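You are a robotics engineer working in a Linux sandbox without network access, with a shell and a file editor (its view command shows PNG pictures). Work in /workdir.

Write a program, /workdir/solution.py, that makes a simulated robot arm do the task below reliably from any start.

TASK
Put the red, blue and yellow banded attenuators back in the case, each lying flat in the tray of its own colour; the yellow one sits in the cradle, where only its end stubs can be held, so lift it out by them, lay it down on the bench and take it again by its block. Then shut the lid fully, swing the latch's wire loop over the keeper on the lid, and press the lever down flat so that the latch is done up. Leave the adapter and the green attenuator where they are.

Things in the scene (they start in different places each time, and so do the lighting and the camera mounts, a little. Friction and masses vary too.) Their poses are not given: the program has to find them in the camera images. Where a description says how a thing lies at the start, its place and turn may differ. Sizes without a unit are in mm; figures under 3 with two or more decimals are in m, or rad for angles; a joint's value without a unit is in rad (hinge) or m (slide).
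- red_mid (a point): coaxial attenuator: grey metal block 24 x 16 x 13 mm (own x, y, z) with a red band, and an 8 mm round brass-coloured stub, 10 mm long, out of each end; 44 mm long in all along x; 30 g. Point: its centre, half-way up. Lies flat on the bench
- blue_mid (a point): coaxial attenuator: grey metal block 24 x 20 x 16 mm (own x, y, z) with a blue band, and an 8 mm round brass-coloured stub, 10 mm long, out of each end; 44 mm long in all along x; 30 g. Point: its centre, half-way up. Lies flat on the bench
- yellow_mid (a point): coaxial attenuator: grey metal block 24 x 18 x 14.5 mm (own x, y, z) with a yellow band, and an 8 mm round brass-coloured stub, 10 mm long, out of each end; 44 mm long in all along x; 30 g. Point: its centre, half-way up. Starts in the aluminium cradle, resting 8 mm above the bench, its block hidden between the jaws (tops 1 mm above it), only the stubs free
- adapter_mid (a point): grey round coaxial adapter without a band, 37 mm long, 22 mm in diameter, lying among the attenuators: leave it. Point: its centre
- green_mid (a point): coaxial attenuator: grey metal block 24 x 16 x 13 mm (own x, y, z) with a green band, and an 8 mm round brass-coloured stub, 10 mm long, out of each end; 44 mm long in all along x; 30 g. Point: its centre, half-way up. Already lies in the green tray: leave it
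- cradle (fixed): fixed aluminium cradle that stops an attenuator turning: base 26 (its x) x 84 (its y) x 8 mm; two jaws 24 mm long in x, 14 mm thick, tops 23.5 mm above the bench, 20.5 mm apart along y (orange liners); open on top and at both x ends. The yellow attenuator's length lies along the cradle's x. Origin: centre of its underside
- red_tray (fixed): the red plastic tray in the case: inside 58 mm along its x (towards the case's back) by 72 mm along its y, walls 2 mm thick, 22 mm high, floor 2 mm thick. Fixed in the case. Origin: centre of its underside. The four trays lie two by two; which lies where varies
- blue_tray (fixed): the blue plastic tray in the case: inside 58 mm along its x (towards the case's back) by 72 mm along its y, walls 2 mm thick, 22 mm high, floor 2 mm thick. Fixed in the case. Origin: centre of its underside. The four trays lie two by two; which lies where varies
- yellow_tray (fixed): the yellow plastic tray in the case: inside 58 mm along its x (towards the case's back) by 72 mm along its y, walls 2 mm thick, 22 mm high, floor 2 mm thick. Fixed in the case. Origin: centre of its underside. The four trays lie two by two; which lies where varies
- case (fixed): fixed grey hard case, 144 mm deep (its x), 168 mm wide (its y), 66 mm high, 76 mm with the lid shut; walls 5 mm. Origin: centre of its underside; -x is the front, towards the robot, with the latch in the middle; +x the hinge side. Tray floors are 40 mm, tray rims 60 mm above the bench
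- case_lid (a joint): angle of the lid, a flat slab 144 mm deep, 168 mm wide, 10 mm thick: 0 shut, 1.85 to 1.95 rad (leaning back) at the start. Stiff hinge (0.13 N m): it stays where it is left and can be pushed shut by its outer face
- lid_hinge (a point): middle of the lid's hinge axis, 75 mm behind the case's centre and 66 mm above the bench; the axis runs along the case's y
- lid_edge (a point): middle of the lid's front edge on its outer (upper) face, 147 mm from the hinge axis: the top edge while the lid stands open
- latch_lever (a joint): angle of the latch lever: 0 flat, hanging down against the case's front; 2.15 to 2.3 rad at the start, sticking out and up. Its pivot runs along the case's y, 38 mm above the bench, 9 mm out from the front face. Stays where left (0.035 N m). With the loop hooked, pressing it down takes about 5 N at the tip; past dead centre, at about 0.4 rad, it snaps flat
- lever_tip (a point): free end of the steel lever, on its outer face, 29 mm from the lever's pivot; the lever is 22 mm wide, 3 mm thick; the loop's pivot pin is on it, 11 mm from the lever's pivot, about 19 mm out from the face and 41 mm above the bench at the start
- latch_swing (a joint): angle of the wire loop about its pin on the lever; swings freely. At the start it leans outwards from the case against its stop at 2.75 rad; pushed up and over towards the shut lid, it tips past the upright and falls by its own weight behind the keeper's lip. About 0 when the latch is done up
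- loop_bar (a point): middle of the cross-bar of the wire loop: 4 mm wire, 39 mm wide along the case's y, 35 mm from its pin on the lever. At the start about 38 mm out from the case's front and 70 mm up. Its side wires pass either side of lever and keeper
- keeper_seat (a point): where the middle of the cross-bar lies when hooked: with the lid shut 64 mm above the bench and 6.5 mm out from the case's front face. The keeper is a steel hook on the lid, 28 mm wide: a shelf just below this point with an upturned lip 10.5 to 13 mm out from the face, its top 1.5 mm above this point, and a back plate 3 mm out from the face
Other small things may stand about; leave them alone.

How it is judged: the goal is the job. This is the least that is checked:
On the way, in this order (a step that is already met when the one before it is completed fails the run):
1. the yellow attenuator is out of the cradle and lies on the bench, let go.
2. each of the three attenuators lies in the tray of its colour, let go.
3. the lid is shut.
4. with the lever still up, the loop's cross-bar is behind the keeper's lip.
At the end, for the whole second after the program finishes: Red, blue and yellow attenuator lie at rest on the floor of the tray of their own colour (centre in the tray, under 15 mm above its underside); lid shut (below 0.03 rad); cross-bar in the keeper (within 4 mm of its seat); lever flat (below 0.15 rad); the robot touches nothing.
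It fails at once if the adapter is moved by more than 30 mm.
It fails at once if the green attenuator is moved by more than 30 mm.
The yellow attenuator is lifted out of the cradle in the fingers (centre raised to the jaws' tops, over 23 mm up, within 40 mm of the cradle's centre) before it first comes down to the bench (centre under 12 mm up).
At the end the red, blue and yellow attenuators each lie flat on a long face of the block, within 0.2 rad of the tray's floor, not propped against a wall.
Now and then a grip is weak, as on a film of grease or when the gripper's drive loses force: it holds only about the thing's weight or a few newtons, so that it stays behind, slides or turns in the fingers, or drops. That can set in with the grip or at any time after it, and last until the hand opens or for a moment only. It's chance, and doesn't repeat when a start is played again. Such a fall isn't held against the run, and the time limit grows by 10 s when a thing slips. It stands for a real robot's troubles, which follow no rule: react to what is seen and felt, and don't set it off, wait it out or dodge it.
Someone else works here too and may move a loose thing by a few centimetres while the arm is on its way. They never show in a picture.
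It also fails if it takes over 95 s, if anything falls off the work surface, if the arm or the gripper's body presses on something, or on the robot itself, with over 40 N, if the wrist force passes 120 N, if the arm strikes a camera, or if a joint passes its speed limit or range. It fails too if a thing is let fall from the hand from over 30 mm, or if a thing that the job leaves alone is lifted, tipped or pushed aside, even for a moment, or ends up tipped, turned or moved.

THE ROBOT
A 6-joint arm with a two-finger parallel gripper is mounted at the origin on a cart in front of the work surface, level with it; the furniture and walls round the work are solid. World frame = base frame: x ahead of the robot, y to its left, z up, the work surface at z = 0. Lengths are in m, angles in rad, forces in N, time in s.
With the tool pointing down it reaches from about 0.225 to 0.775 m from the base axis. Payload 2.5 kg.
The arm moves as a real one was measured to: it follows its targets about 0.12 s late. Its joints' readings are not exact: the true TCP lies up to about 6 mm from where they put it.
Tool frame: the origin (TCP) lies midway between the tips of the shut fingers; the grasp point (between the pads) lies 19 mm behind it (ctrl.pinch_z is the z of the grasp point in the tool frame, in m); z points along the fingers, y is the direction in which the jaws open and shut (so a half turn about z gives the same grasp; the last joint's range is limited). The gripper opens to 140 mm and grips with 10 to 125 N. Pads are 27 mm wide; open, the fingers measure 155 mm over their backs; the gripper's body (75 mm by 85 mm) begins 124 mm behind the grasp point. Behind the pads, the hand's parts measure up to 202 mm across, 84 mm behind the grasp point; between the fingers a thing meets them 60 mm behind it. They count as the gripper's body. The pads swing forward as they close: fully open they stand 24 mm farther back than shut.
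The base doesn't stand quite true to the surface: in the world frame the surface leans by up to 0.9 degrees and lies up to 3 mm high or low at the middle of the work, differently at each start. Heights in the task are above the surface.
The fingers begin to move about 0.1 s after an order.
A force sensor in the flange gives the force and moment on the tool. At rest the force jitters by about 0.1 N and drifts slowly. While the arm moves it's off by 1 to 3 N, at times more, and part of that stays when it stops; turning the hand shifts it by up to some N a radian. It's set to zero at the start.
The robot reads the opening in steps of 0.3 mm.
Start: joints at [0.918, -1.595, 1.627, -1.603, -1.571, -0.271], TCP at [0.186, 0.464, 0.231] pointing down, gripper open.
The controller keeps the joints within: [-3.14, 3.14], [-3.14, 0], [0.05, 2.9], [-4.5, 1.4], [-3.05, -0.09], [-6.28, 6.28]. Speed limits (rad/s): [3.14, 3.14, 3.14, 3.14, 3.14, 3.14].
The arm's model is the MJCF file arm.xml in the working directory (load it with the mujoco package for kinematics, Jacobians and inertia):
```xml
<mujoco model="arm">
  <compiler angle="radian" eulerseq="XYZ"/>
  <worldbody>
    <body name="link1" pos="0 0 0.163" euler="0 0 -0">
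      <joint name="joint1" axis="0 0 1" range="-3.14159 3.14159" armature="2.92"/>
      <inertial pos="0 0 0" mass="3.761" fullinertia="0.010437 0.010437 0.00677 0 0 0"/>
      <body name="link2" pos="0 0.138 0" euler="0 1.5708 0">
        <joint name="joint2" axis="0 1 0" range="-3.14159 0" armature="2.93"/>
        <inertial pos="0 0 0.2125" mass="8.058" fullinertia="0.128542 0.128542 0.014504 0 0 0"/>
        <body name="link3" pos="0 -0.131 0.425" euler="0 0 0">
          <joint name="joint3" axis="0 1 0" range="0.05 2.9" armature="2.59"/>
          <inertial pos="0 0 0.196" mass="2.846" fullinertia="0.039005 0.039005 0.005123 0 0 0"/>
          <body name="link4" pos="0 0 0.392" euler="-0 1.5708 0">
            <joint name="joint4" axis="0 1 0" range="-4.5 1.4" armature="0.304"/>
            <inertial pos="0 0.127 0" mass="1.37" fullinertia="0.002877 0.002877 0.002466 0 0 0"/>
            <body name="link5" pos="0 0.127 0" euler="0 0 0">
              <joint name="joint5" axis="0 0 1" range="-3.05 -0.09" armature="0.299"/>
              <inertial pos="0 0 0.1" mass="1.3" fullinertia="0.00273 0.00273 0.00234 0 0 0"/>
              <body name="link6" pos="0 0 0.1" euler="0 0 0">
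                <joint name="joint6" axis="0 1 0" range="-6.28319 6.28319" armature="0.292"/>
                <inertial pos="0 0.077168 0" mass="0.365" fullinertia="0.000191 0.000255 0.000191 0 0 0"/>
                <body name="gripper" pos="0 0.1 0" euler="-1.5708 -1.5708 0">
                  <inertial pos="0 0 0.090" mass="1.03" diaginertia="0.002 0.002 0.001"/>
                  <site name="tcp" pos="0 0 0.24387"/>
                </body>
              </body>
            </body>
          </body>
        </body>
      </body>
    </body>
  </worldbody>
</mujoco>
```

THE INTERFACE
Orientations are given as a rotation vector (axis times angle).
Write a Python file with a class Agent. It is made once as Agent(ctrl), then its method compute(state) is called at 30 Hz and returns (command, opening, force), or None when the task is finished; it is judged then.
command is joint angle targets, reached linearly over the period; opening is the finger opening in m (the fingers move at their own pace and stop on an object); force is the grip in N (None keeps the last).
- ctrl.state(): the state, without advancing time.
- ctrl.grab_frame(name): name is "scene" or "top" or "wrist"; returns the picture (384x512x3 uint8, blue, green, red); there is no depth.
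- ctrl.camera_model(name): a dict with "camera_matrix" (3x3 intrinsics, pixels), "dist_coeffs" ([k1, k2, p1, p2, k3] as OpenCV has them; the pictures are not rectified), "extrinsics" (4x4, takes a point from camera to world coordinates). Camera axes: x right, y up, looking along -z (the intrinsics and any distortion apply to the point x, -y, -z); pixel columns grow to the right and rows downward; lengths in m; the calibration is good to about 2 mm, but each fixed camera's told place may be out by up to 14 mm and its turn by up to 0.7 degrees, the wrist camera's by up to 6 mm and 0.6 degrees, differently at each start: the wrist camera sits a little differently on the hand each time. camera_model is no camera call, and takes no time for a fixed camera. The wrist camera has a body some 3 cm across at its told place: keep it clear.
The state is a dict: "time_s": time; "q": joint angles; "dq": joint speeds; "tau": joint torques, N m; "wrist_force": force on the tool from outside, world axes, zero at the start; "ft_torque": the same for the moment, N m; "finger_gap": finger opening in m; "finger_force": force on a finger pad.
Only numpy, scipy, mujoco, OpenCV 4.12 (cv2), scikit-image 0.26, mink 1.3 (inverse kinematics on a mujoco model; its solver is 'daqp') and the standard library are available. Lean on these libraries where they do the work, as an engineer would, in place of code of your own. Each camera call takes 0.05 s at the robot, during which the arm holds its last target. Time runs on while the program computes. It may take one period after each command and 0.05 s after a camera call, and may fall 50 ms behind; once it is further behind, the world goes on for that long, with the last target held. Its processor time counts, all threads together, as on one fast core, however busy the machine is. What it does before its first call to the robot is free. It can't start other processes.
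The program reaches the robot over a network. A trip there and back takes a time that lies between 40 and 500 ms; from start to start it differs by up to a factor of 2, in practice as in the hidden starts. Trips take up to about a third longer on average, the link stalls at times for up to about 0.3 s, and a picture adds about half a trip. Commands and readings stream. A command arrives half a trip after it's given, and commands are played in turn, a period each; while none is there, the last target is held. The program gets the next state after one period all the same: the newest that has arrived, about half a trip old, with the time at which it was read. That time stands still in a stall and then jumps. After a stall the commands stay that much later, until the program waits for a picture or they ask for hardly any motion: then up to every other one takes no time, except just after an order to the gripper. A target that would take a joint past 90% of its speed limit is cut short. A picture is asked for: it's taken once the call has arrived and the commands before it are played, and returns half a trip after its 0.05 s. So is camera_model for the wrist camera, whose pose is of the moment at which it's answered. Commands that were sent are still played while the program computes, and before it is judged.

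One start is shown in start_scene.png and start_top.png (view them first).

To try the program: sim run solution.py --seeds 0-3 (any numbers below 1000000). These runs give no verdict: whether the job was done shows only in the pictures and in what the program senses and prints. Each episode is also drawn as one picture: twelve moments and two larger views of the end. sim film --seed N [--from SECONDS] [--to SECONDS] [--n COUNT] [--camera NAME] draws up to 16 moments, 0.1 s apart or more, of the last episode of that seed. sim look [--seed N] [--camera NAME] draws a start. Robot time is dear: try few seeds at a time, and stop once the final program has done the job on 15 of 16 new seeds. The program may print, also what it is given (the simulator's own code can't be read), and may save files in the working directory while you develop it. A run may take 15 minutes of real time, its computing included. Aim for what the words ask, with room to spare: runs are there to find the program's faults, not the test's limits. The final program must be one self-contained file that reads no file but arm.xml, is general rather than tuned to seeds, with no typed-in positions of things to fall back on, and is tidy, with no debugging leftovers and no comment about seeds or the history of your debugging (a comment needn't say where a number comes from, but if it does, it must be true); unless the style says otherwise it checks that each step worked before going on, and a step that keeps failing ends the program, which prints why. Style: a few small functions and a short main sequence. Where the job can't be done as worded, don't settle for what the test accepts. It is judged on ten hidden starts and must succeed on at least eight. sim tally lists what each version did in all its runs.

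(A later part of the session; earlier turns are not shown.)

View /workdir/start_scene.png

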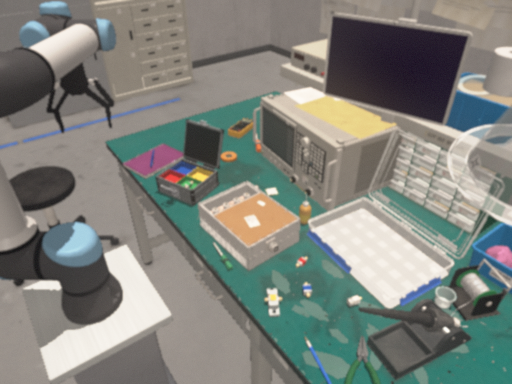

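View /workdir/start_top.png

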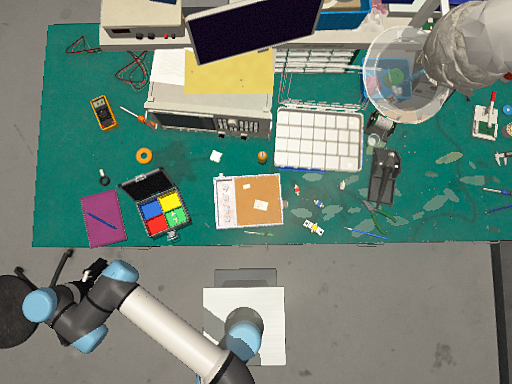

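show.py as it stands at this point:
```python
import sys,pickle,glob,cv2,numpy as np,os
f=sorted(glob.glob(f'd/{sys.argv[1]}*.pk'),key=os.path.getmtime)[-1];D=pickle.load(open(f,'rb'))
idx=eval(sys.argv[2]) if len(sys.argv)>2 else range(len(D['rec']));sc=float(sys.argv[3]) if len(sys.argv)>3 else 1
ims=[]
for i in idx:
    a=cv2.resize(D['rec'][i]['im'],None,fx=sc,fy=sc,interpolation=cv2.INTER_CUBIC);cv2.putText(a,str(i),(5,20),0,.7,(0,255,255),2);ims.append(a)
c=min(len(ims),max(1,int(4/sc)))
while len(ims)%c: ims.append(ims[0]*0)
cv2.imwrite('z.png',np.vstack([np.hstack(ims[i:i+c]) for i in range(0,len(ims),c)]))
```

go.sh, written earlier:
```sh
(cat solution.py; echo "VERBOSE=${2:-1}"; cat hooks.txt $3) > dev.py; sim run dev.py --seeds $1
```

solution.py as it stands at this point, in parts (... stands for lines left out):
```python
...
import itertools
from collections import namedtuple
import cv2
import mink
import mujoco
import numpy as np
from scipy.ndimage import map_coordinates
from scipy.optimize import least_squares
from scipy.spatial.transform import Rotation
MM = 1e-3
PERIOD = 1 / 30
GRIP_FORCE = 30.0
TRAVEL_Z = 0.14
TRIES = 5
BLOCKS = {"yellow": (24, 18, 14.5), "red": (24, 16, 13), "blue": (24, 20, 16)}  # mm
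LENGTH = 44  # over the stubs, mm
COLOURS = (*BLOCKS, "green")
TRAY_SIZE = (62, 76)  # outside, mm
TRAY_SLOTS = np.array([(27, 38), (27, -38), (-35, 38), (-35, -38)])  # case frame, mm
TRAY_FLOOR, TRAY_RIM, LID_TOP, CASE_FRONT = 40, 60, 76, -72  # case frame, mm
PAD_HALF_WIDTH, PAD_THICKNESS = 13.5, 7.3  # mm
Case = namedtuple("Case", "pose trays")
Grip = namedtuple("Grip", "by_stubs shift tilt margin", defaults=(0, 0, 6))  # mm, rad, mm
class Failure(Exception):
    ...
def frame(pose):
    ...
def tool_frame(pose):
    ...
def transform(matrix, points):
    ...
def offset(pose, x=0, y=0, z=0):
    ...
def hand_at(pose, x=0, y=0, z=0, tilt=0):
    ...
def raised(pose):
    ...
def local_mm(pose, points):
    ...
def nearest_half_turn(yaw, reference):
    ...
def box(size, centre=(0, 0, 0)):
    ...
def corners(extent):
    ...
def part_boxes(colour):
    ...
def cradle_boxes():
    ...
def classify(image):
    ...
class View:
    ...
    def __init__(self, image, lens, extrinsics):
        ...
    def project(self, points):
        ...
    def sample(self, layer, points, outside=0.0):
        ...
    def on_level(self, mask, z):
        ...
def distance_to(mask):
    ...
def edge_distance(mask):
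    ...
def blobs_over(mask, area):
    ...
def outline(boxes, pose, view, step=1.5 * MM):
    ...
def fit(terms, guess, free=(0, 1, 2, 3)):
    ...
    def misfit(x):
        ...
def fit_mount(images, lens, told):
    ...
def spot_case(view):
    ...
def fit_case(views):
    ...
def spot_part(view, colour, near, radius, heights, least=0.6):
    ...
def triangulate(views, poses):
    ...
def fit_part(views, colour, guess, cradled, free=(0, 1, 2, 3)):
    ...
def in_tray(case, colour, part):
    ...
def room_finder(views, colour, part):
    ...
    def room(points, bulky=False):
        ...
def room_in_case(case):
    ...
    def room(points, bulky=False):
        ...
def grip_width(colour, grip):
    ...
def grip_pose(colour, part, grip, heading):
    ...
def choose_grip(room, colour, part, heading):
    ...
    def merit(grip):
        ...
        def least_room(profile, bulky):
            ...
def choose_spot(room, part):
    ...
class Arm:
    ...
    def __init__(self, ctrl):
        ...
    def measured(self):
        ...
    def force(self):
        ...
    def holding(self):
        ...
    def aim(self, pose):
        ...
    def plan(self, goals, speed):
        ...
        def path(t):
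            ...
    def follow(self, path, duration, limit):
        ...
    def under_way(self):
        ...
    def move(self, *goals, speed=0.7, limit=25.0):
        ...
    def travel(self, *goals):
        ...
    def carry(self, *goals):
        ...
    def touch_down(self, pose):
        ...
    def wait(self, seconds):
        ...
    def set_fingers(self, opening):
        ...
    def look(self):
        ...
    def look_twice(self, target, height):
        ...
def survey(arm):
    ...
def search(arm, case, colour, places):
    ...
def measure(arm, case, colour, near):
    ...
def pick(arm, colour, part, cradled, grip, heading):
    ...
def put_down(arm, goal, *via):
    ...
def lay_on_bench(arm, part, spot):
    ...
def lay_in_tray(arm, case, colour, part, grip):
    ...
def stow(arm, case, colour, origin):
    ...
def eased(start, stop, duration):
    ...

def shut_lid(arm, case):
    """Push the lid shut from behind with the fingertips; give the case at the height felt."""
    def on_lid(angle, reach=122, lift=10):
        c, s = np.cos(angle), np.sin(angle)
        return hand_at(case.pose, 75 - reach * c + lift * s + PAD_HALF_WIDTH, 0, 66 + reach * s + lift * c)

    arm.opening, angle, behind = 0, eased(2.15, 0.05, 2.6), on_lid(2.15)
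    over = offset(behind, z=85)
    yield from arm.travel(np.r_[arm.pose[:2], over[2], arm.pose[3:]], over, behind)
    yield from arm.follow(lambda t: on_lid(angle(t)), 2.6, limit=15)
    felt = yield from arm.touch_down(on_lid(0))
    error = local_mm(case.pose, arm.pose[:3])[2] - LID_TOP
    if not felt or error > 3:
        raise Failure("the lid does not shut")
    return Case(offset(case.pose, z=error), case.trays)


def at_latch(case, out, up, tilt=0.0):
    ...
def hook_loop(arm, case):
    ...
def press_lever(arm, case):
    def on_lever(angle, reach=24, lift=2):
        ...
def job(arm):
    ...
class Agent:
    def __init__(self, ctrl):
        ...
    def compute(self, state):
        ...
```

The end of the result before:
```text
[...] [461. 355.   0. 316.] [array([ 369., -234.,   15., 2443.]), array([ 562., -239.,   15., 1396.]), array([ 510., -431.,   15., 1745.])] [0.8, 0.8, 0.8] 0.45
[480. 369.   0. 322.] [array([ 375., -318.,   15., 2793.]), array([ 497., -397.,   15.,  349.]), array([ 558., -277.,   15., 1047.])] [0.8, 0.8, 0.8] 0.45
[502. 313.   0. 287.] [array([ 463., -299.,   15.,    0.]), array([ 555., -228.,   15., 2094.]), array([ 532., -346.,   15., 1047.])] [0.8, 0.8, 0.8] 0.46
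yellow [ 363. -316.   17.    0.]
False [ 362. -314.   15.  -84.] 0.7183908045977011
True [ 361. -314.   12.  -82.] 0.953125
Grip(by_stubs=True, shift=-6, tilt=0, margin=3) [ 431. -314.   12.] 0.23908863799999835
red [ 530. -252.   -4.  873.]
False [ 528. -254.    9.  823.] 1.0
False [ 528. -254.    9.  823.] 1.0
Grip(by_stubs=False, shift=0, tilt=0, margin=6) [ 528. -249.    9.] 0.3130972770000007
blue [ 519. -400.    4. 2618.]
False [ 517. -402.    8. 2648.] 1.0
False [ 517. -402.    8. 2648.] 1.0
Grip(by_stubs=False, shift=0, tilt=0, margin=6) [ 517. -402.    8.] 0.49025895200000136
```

```bash
cd /workdir; python - <<'E'
s=open('solution.py').read()
s=s.replace("reach=122","reach=128").replace("66 + reach * s + lift * c)","66 + reach * s + lift * c,\n                       tilt=0.08 * angle)").replace("eased(2.15, 0.05, 2.6), on_lid(2.15)","eased(2.2, 0.04, 2.6), on_lid(2.2)")
open('solution.py','w').write(s)
E
sh go.sh 0; python show.py r
```

View /workdir/z.png

```text
seed 0: ran (72.58 s, 0.77 s of it while the program computed)
  peaks (forces smoothed over 0.04 s; joint_speed as a share of its limit): {'wrist_N': 35.97, 'joint_speed': 0.75}
  printed:
      0.0 #0 spot_part [ 397.  -290.1   15.   174.5] 
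      0.0 #0 spot_part [ 518.6 -417.4   15.  2443.5] 
      0.0 #0 spot_part [ 542.8 -353.3   15.  1047.2] 
      2.3 #2 fit_mount [  87.5   15.7 -220.4] 
      3.6 #4 fit_case [510.7 249.2   7.5 206.6] 
      6.2 #6 spot_part [ 390.5 -290.2   12.   174.5] 
      6.2 #6 spot_part [ 389.7 -288.1   12.   174.5] 
      6.2 #6 fit_part [ 391.6 -291.7   18.7  209.5] 0.95 
      6.2 #6 fit_part [ 391.  -291.6   16.3  212.9] 1.00 
      6.2 #6 choose_spot [ 451.  -276.6    8.3] 
      8.3 #7 fit_part [ 392.  -292.6   16.3  211.2] 1.00 
      9.8 #7 pick True gap=41.6
     12.3 #7 touch_down True dz=0.8
     12.5 #7 put_down True 
     15.1 #8 fit_part [ 451.8 -277.8    8.3  210.9] 0.98 
     16.5 #8 pick True gap=16.4
     18.2 #8 put_down False 
     18.2 #8 lay_in_tray False 
    the yellow attenuator is not in its tray yet: looking for it again
     20.2 #10 spot_part [ 451.1 -272.5   12.   174.5] 
     20.2 #10 spot_part [ 452.6 -277.    12.   174.5] 
     20.2 #10 fit_part [ 451.3 -276.     9.1  210.8] 1.00 
     20.2 #10 fit_part [  453.1  -273.5   -32.7 -1294.9] 0.21 
     20.2 #10 choose_grip (False, 0, 0, 6) 
     21.6 #11 fit_part [ 451.8 -277.1    9.1  215.9] 0.93 
     23.2 #11 pick True gap=16.2
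     28.3 #11 touch_down True dz=-1.5
     28.7 #11 put_down True 
     29.7 #12 fit_part [484.1 205.4  54.7 190.8] 0.98 
     30.5 #12 lay_in_tray True 
     30.5 #12 stow None 
     33.4 #14 spot_part [ 516.8 -419.    12.  2443.5] 
     33.4 #14 spot_part [ 514.9 -420.    12.  2443.5] 
     33.4 #14 fit_part [ 514.4 -422.1    9.1 2476.2] 1.00 
     33.4 #14 choose_grip (False, 0, 0, 6) 
     35.1 #15 fit_part [ 515.2 -423.6    9.1 2461.4] 1.00 
     36.5 #15 pick True gap=14.0
     41.4 #15 touch_down True dz=0.9
     41.6 #15 put_down True 
     42.4 #16 fit_part [528.4 292.4  54.  190.2] 0.99 
     43.1 #16 lay_in_tray True 
     43.1 #16 stow None 
     46.2 #18 spot_part [ 540.3 -355.9   12.  1047.2] 
     46.2 #18 spot_part [ 540.8 -355.6   12.  1047.2] 
     46.2 #18 fit_part [ 538.1 -355.     9.9 1005.3] 1.00 
     46.2 #18 choose_grip (False, 0, 0, 6) 
     47.8 #19 fit_part [ 538.3 -356.2    9.9  995. ] 0.98 
     49.2 #19 pick True gap=18.3
     54.0 #19 touch_down True dz=-0.9
     54.2 #19 put_down True 
     55.0 #20 fit_part [544.7 218.   55.5 202.2] 0.98 
     55.8 #20 lay_in_tray True 
     55.8 #20 stow None 
     61.5 #20 touch_down True dz=0.6
     61.5 #20 shut_lid [510.7 249.2   8.1 206.6] 
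     64.6 #22 hook_loop None 
     71.1 #24 press_lever None 
    d/r17110818.pk
seed 0 drawn, picture: /workdir/pics/film_3_0.png
1 run
```

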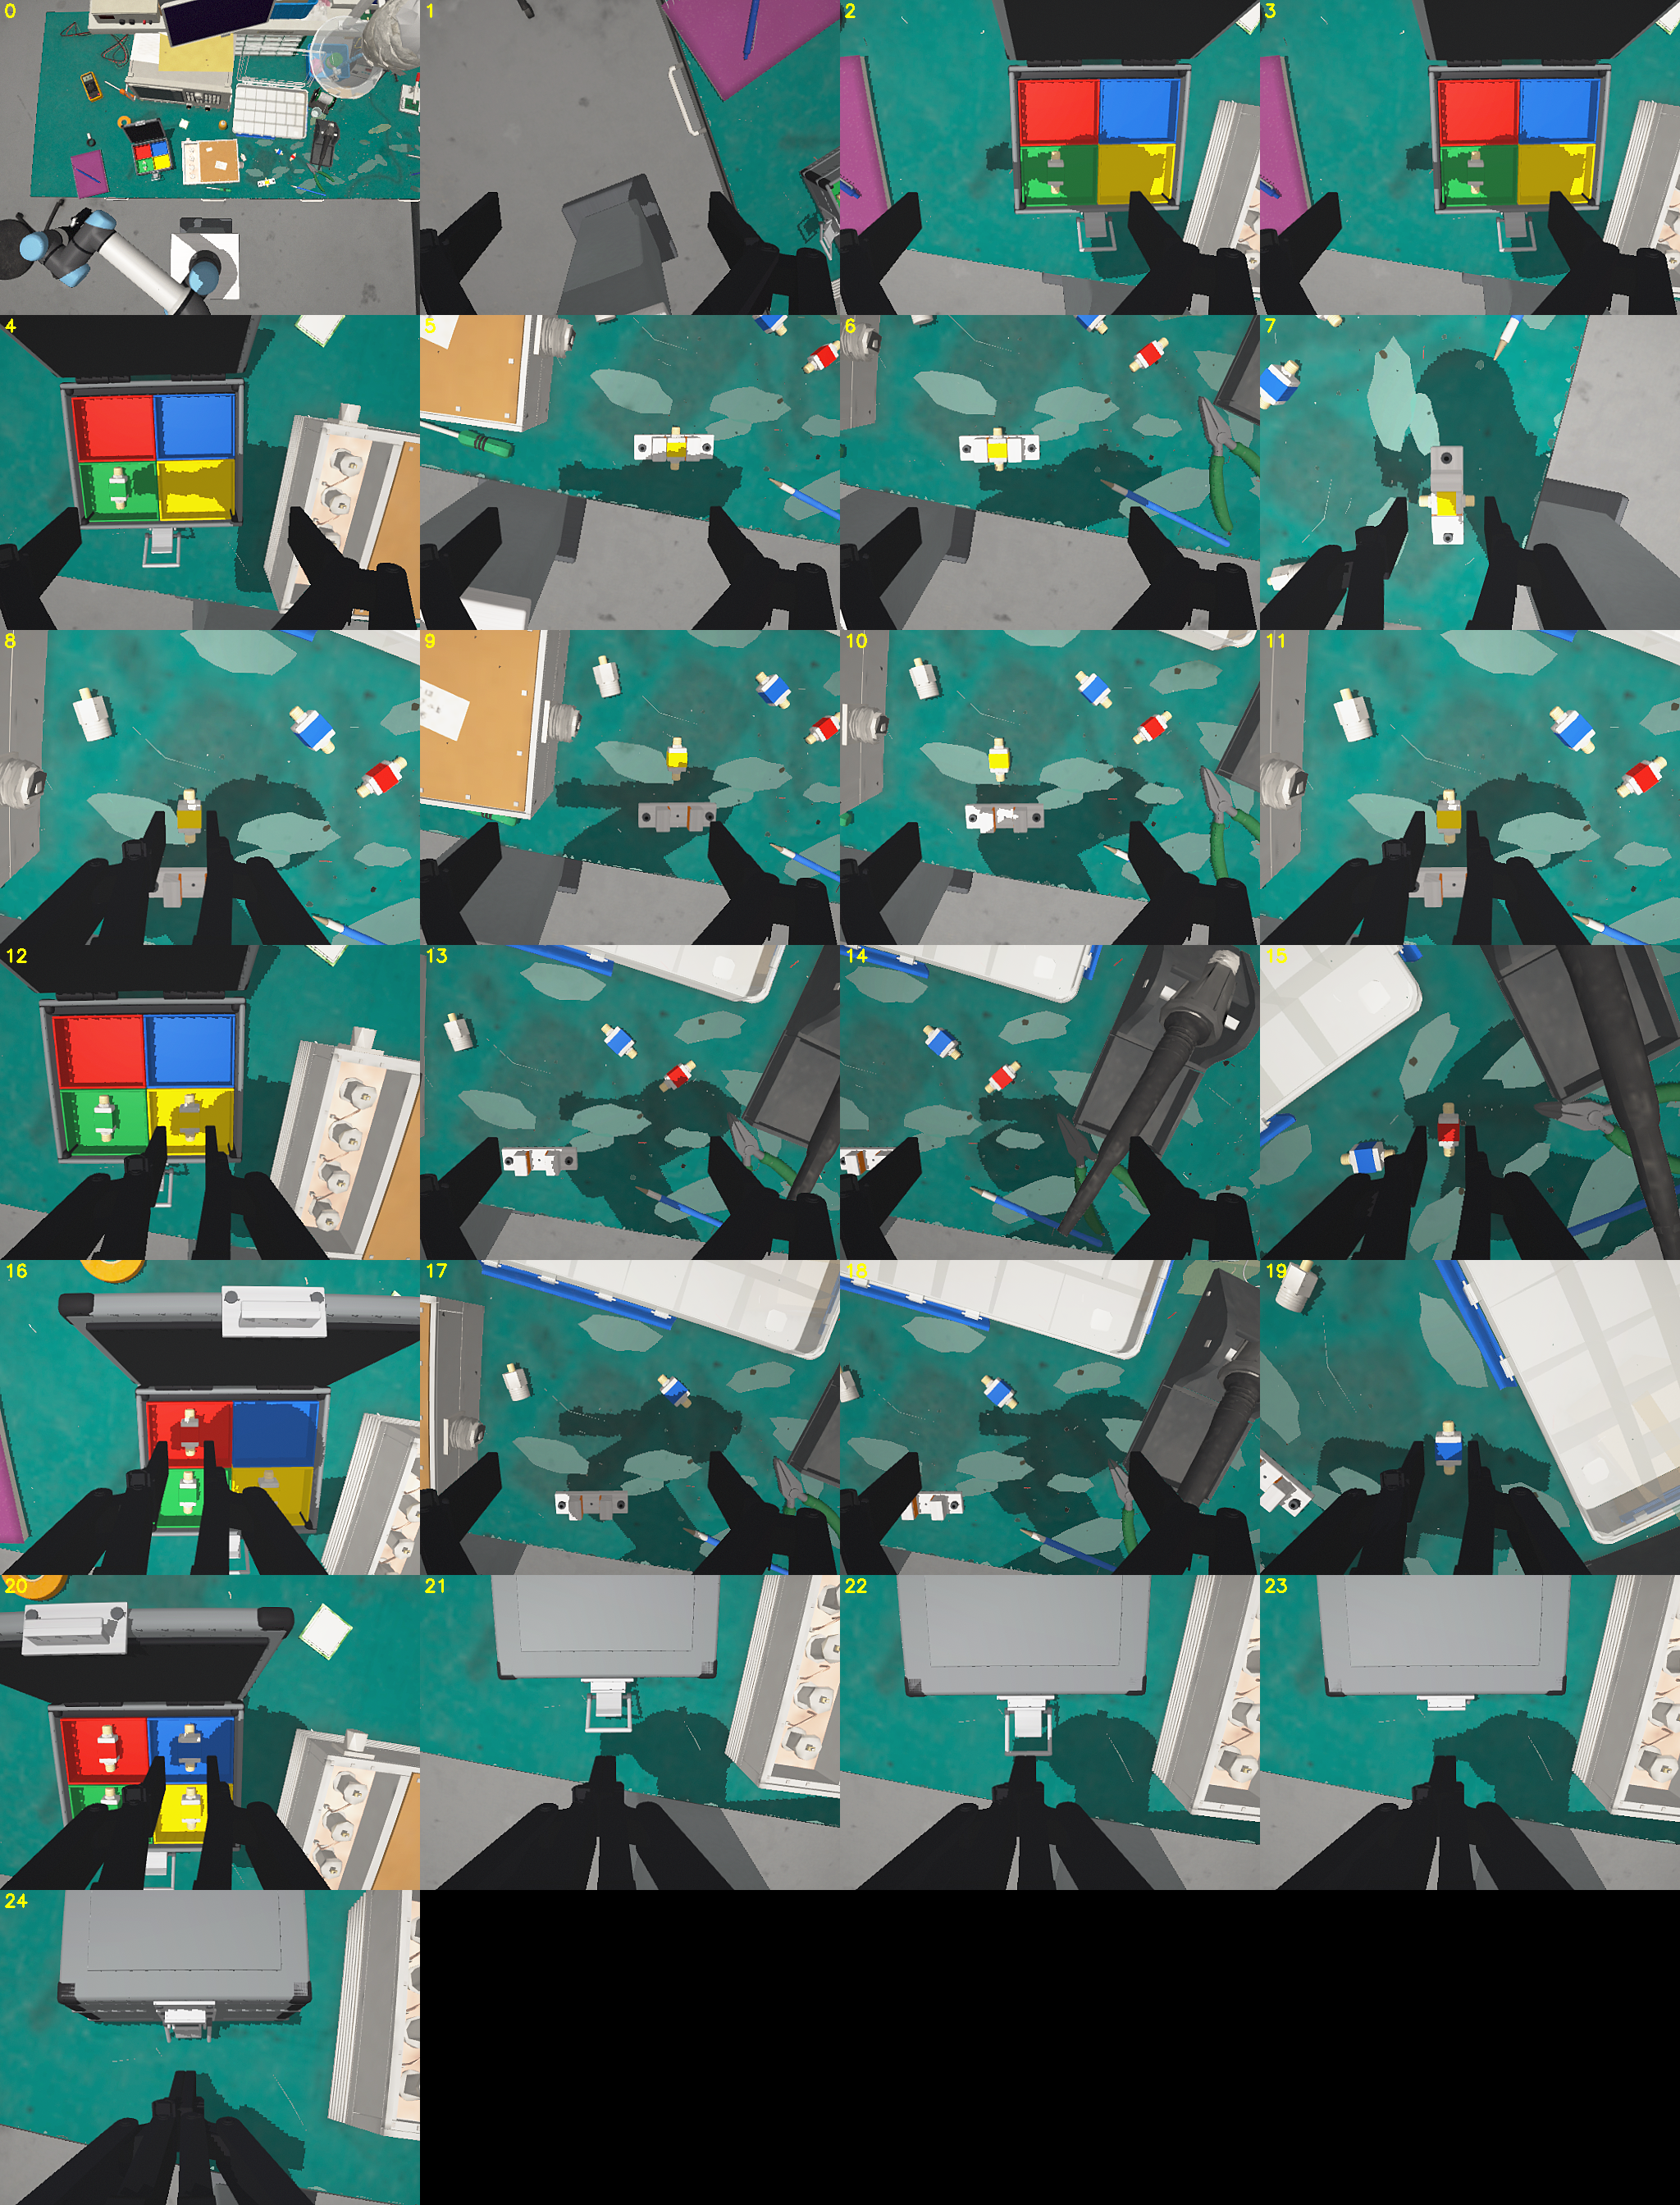

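```bash
cd /workdir; cat > lg.py <<'E'
import pickle,sys,re
from solution import *
np.set_printoptions(precision=1,suppress=True,linewidth=150,threshold=99999)
D=pickle.load(open(sys.argv[1],'rb'));L=np.array(D['log'])
c=np.array(re.search(r'\[(.*)\]',[e for e in D['ev'] if 'fit_case' in e or 'shut_lid' in e][-1]).group(1).split(),float)/1000
for a in sys.argv[2:]:
    t0,t1,k=eval(a);M=L[(L[:,0]>=t0)&(L[:,0]<=t1)][::k]
    print(np.c_[M[:,0],local_mm(c,M[:,1:4]),M[:,6:9]@frame(c)[:3,:3],M[:,9]*1000,M[:,10]])
E
python lg.py d/r17110818.pk 16.1,17.8,3 27.5,28.8,2 56.5,70,3; sim film --seed 0 --from 62 --to 70 --n 12
python - <<'E'
import pickle
from solution import *
R=pickle.load(open('d/r17110818.pk','rb'))['rec']
v=View(R[14]['im'],R[14]['lens'],R[14]['E']);t=View(R[0]['im'],R[0]['lens'],R[0]['lens']['extrinsics'])
cv2.imwrite('z.png',np.hstack([cv2.resize(R[0]['im'][140:236,340:436],None,fx=8,fy=8),cv2.resize(R[14]['im'],None,fx=2,fy=2)]))
E
```

View /workdir/pics/film_3_0.png

View /workdir/z.png

```text
[[  16.1 -165.8 -503.7   -4.6    3.    -3.4   -0.2   29.9    0. ]
 [  16.2 -165.8 -503.7   -4.6    2.8   -3.4    0.2   29.9    0. ]
 [  16.3 -165.8 -503.7   -4.6   -9.7   39.4   58.1   22.8   29.4]
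 [  16.4 -165.8 -503.7   -4.6    2.1    1.3    9.7   16.4   32.7]
 [  16.5 -165.8 -503.7   -4.6    1.8    2.    10.3   16.4   32.3]
 [  16.6 -165.8 -503.7   -1.2    2.8   -2.9    4.7   17.2   16.1]
 [  16.7 -165.8 -503.7   16.3    3.2   -3.     2.7   18.     2.8]
 [  16.8 -165.8 -503.7   48.1    3.2   -3.4   -1.7   18.     1. ]
 [  16.9 -165.8 -503.7   84.9    3.4   -3.8   -2.9   17.8    1.1]
 [  17.  -165.6 -503.   113.7    2.6   -3.1   -0.2    0.     0. ]
 [  17.1 -164.8 -500.8  124.4    2.5   -2.8    2.1    0.     0. ]
 [  17.2 -164.5 -500.1  126.     3.1   -4.4    1.4    0.     0. ]
 [  17.3 -164.5 -500.1  126.     2.5   -3.2    1.     0.     0. ]
 [  17.4 -164.5 -500.1  126.     2.6   -3.5   -0.1    0.     0. ]
 [  17.5 -164.5 -500.1  126.     2.5   -3.8   -0.6    0.     0. ]
 [  17.6 -164.5 -500.1  127.3    2.5   -3.9   -0.9    0.     0. ]
 [  17.7 -164.5 -500.1  138.8    2.2   -3.2   -1.3    0.     0. ]]
[[ 27.5 -35.  -38.   42.3   3.1  -3.1   0.1  16.2  30.2]
 [ 27.6 -35.  -38.   41.9   2.9  -3.3  -0.   16.2  30.2]
 [ 27.6 -35.  -38.   41.4   2.7  -3.4  -0.3  16.2  30.2]
 [ 27.7 -35.  -38.   40.9   2.9  -3.3  -0.5  16.2  30.2]
 [ 27.8 -35.  -38.   40.5   2.9  -3.3  -0.3  16.2  30.2]
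 [ 27.8 -35.  -38.   40.    2.5  -3.4  -0.2  16.2  30.2]
 [ 27.9 -35.  -38.   39.5   2.8  -3.5  -0.2  16.2  30.2]
 [ 28.  -35.  -38.   39.1   2.3  -3.3  -0.4  16.2  30.2]
 [ 28.  -35.  -38.   40.4   1.5  -3.6   7.5  16.2  30.8]
 [ 28.1 -35.  -38.   40.4   0.5  -3.5  12.8  16.2  31.4]
 [ 28.2 -35.  -38.   40.4   0.9  -3.4  12.5  16.2  31.3]
 [ 28.2 -35.  -38.   40.4   3.1  -3.5   1.8  16.2  30.4]
 [ 28.3 -35.  -38.   40.4   2.9  -3.1   0.8  16.2  30.3]
 [ 28.4 -35.  -38.   40.4   3.3  -3.6   1.1  16.2  30.3]
 [ 28.4 -35.  -38.   40.4   2.9  -3.2   1.2  16.2  30.3]
 [ 28.4 -35.  -38.   40.4   2.9  -3.2   1.2  16.2  30.3]
 [ 28.4 -35.  -38.   40.4   2.9  -3.2   1.2  16.2  30.3]
 [ 28.4 -35.  -38.   40.4   2.9  -3.2   1.2  16.2  30.3]
 [ 28.7 -35.  -38.   40.6   3.   -3.5  -0.1  28.1   0. ]
 [ 28.8 -35.  -38.   44.1   2.9  -3.6   0.   28.1   0. ]]
[[  56.5   89.8  -21.5  248.     1.6   -4.6    1.9    0.     0. ]
 [  56.6  125.2  -12.3  248.     2.3   -3.2    0.1    0.     0. ]
 [  56.7  153.6   -4.8  248.     3.1   -5.6    1.4    0.     0. ]
 [  56.8  168.9   -0.8  242.     3.4   -4.5    1.     0.     0. ]
 [  56.9  171.9   -0.   222.     4.9   -3.     1.1    0.     0. ]
 [  57.   171.9   -0.   194.2    3.4   -2.4    3.1    0.     0. ]
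 [  57.1  171.9   -0.   171.8    2.6   -2.7    1.6    0.     0. ]
 [  57.2  171.9   -0.   163.3    3.7   -3.5   -0.5    0.     0. ]
 [  57.3  171.9   -0.   163.     3.1   -4.2   -0.5    0.     0. ]
 [  57.4  171.9   -0.   163.     2.9   -3.3    0.6    0.     0. ]
 [  57.5  171.9   -0.   163.     3.5   -3.6    1.     0.     0. ]
 [  57.6  171.6   -0.   163.3    3.    -3.5    0.8    0.     0. ]
 [  57.7  169.7   -0.   164.8    3.    -3.6    0.9    0.     0. ]
 [  57.8  166.3   -0.   167.5    3.    -3.4    1.     0.     0. ]
 [  57.9  161.3   -0.   171.2    3.    -3.3    0.4    0.     0. ]
 [  58.   154.5   -0.   175.5    3.5   -3.2    1.     0.     0. ]
 [  58.1  145.9   -0.   180.2    3.6   -3.1    0.9    0.     0. ]
 [  58.2  135.5   -0.   184.8    3.3   -3.8    0.8    0.     0. ]
 [  58.3  123.5   -0.   188.9    4.6   -2.8    0.3    0.     0.5]
 [  58.4  109.8   -0.   192.     4.5   -2.8    0.8    0.     0.5]
 [  58.5   95.    -0.   193.6    3.4   -3.5    0.1    0.     0.5]
 [  58.6   79.2   -0.   193.5    4.1   -2.9    0.7    0.     0.5]
 [  58.7   63.    -0.   191.2    3.6   -3.     0.     0.     0.5]
 [  58.8   47.    -0.   186.9    4.9   -3.     0.9    0.     0.6]
 [  58.9   31.5   -0.   180.5    5.    -2.5    0.9    0.     0.6]
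 [  59.    17.2   -0.   172.2    3.7   -2.5    1.9   -0.     0.5]
 [  59.1    4.3   -0.   162.4    4.4   -3.1    1.5   -0.     0.5]
 [  59.2   -6.8   -0.   151.5    3.7   -2.7    1.2   -0.     0.4]
 [  59.3  -16.    -0.   140.1    4.    -2.9    0.9   -0.     0.4]
 [  59.4  -23.3   -0.   128.6    3.4   -3.5    0.7    0.     0.3]
 [  59.5  -28.8   -0.   117.6    2.9   -3.9    0.7    0.     0.3]
 [  59.6  -32.8   -0.   107.6    3.5   -3.7    0.4    0.     0.3]
 [  59.7  -35.5   -0.    98.7    4.    -3.2    0.7    0.     0.2]
 [  59.8  -37.2   -0.    91.5    3.    -2.9    0.8    0.     0.2]
 [  59.9  -38.3   -0.    85.9    3.7   -3.7    0.2    0.     0.2]
 [  60.   -38.8   -0.    82.3    3.3   -3.3   -0.5    0.     0.2]
 [  60.1  -39.    -0.    80.6    3.2   -3.4    0.1    0.     0.2]
 [  60.2  -39.    -0.    80.5    3.1   -3.     0.4    0.     0.1]
 [  60.3  -39.    -0.    80.5    3.    -2.9    0.6    0.     0.1]
 [  60.4  -39.3   -0.    79.2    2.7   -3.3    0.5    0.     0.1]
 [  60.5  -39.5   -0.    78.4    3.    -3.3    0.5    0.     0.1]
 [  60.6  -39.5   -0.    78.4    3.3   -3.6    0.2    0.     0.1]
 [  60.7  -39.5   -0.    77.7    3.1   -3.7    0.6    0.     0.1]
 [  60.8  -39.5   -0.    77.     2.9   -3.8    0.7    0.     0.1]
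 [  60.9  -39.5   -0.    76.3    3.    -3.9    0.8    0.     0.1]
 [  61.   -39.5   -0.    75.6    3.    -4.1    0.9    0.     0.2]
 [  61.1  -39.5   -0.    74.9    2.9   -3.7    0.5    0.     0.2]
 [  61.2  -39.5   -0.    76.    -1.5   -4.    10.2    0.     5. ]
 [  61.3  -39.5   -0.    76.    -0.3   -3.9    6.     0.     2.8]
 [  61.4  -39.5   -0.    76.     1.6   -3.6    2.1   -0.     0.9]
 [  61.5  -40.5   -0.    76.9    2.1   -3.3    1.8   -0.     0.7]
 [  61.6  -48.7   -0.    84.4    3.7   -3.6   -0.2   -0.     0. ]
 [  61.7  -60.3   -0.    95.1    4.1   -3.6   -1.5   -0.     0. ]
 [  61.8  -72.4   -0.    99.9    2.2   -3.7    0.7   -0.     0. ]
 [  61.9  -93.1   -0.   100.     3.3   -3.4   -0.    -0.     0. ]
 [  62.  -118.7   -0.   100.     4.    -3.1    0.4   -0.     0. ]
 [  62.1 -136.4   -0.   100.     4.3   -4.5    0.7   -0.     0. ]
 [  62.2 -140.5   -0.   100.     3.    -3.6    0.7   -0.     0. ]
 [  62.3 -140.5   -0.   100.     2.5   -2.8    0.1   -0.     0. ]
 [  62.4 -140.5   -0.   100.     2.2   -3.1    0.1   -0.     0. ]
 [  62.5 -140.5   -0.   100.     2.9   -3.3    0.2   -0.     0. ]
 [  62.8 -140.2   -0.    96.3    2.8   -3.4   -0.1   -0.     0. ]
 [  62.9 -139.    -0.    82.     3.1   -3.3    1.1   -0.     0. ]
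 [  63.  -137.8   -0.    67.8    2.7   -3.3    0.1   -0.     0. ]
 [  63.1 -137.5   -0.    64.     2.5   -2.8    0.4   -0.     0. ]
 [  63.2 -137.5   -0.    64.     3.    -3.1   -1.    -0.     0. ]
 [  63.3 -137.5   -0.    64.     3.3   -3.4   -0.3   -0.     0. ]
 [  63.4 -137.5   -0.    64.     3.3   -3.4    0.2   -0.     0. ]
 [  63.5 -136.5   -0.    64.1    2.8   -3.4    0.3   -0.     0. ]
 [  63.6 -133.3   -0.    64.3    2.7   -3.3    0.1   -0.     0. ]
 [  63.7 -128.1   -0.    64.8    2.7   -3.8   -0.1   -0.     0. ]
 [  63.8 -122.2   -0.    65.3    2.1   -3.4    0.1   -0.     0.5]
 [  63.9 -130.7    0.    64.6    2.8   -3.3   -0.7   -0.     0. ]
 [  64.  -130.7    0.    64.6    3.2   -3.2    0.5    0.     0. ]
 [  64.1 -130.7    0.    64.6    2.5   -3.4    0.3    0.     0. ]
 [  64.2 -130.7    0.    65.7    2.7   -3.3    0.2    0.     0. ]
 [  64.3 -130.6   -0.    72.3    2.6   -3.6   -0.3    0.     0. ]
 [  64.4 -130.5   -0.    75.     2.8   -3.    -0.1    0.     0. ]
 [  64.5 -130.5   -0.    75.     2.8   -3.4   -0.1   -0.     0. ]
 [  64.6 -130.5   -0.    75.     3.    -3.2   -0.     0.     0. ]
 [  64.8 -129.9   -0.    74.8    3.1   -3.4   -0.4    0.     0. ]
 [  64.9 -124.7   -0.    72.7    3.5   -3.2   -0.1    0.     0. ]
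 [  65.  -116.9   -0.    69.5    3.1   -3.5    0.4    0.     0. ]
 [  65.1 -112.6   -0.    67.8    1.9   -3.4    0.4    0.     0. ]
 [  65.2 -112.3   -0.    67.7    1.8   -3.7    0.2    0.     0. ]
 [  65.3 -112.3   -0.    67.7    2.5   -3.8    1.3    0.     0. ]
 [  65.4 -112.3   -0.    67.7    2.7   -3.3    0.7    0.     0. ]
 [  65.5 -112.3   -0.    67.7    2.9   -3.4    1.2    0.     0. ]
 [  65.6 -112.4   -0.    65.8    2.6   -3.4    1.1    0.     0. ]
 [  65.6 -112.4   -0.    60.8    2.6   -3.4    1.1    0.     0. ]
 [  65.8 -112.5   -0.    55.1    2.7   -3.6    1.3    0.     0. ]
 [  65.9 -112.5   -0.    51.9    2.7   -3.2    1.4   -0.     0. ]
 [  66.  -112.6   -0.    51.4    3.3   -3.2    0.8    0.     0. ]
 [  66.1 -112.6   -0.    51.4    3.1   -3.6    0.4    0.     0. ]
 [  66.2 -112.6   -0.    51.4    2.8   -3.9    1.     0.     0. ]
 [  66.3 -112.6   -0.    51.4    3.    -3.3    1.2    0.     0. ]
 [  66.4 -112.6   -0.    51.4    3.    -3.6    1.4    0.     0. ]
 [  66.5 -112.9   -0.    51.     3.    -3.6    1.2    0.     0. ]
 [  66.6 -113.4   -0.    50.4    3.3   -3.6    1.2    0.     0. ]
 [  66.7 -114.2   -0.    49.4    3.2   -3.8    1.3    0.     0. ]
 [  66.8 -115.    -0.    48.     3.    -3.5    1.3    0.     0. ]
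 [  66.9 -115.9   -0.    46.3    3.1   -3.     1.1    0.     0. ]
 [  67.  -116.8   -0.    44.3    3.5   -3.6    1.9    0.     0.3]
 [  67.1 -117.6   -0.    41.9    3.8   -3.3    1.7    0.     0.4]
 [  67.2 -118.1   -0.    39.3    2.9   -3.5    2.2    0.     0.4]
 [  67.3 -118.4   -0.    36.4    2.3   -3.5    1.7   -0.     0.5]
 [  67.4 -118.3   -0.    33.4    3.7   -3.4    1.5   -0.     0. ]
 [  67.5 -117.8   -0.    30.3    2.9   -3.7    1.3   -0.     0.5]
 [  67.6 -116.9   -0.    27.2    2.7   -3.2    1.7   -0.     0.5]
 [  67.7 -115.6   -0.    24.4    2.4   -3.8    1.8   -0.     0.6]
 [  67.8 -113.9   -0.    21.7    3.    -3.7    2.5    0.     0.8]
 [  67.9 -112.    -0.    19.4    2.5   -3.9    1.4   -0.     0.2]
 [  68.  -110.    -0.    17.4    2.    -3.5    1.8   -0.     0.5]
 [  68.1 -107.9   -0.    15.8    1.7   -3.6    1.5   -0.     0.4]
 [  68.2 -105.8   -0.    14.6    1.8   -3.6    1.9   -0.     0.5]
 [  68.3 -103.9   -0.    13.6    1.3   -3.7    1.7   -0.     0.7]
 [  68.4 -102.2   -0.    13.     2.    -3.6    1.9   -0.     0.7]
 [  68.5 -100.8   -0.    12.5    2.    -3.5    2.1   -0.     0.5]
 [  68.6  -99.8   -0.    12.2    1.6   -3.4    2.4   -0.     0.7]
 [  68.7  -99.1   -0.    12.1    1.3   -3.1    2.3   -0.     0.8]
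 [  68.8  -98.7   -0.    12.     1.1   -3.     2.    -0.     0.7]
 [  68.9  -98.7   -0.    12.     1.3   -3.3    2.2   -0.     0.6]
 [  69.   -99.9   -0.    12.4   -1.2   -3.6    5.    -0.     2.2]
 [  69.1 -110.3   -0.    16.     2.9   -2.9    0.4   -0.     0. ]
 [  69.2 -124.6   -0.    20.9    4.2   -3.5    0.6   -0.     0. ]
 [  69.3 -130.3   -0.    28.3    2.5   -3.8    0.5   -0.     0. ]
 [  69.4 -130.4   -0.    43.4    1.3   -3.5   -0.5   -0.     0. ]
 [  69.5 -130.5   -0.    61.3    1.2   -3.3   -0.7   -0.     0. ]
 [  69.6 -130.5   -0.    72.8    2.9   -3.4   -0.2   -0.     0. ]
 [  69.7 -130.5   -0.    75.     3.3   -4.1    0.7   -0.     0. ]
 [  69.8 -130.5   -0.    75.     3.6   -3.8    0.7   -0.     0. ]
 [  69.9 -130.5   -0.    75.     3.2   -3.2    0.2   -0.     0. ]]
picture: /workdir/pics/part_0_0.png
```

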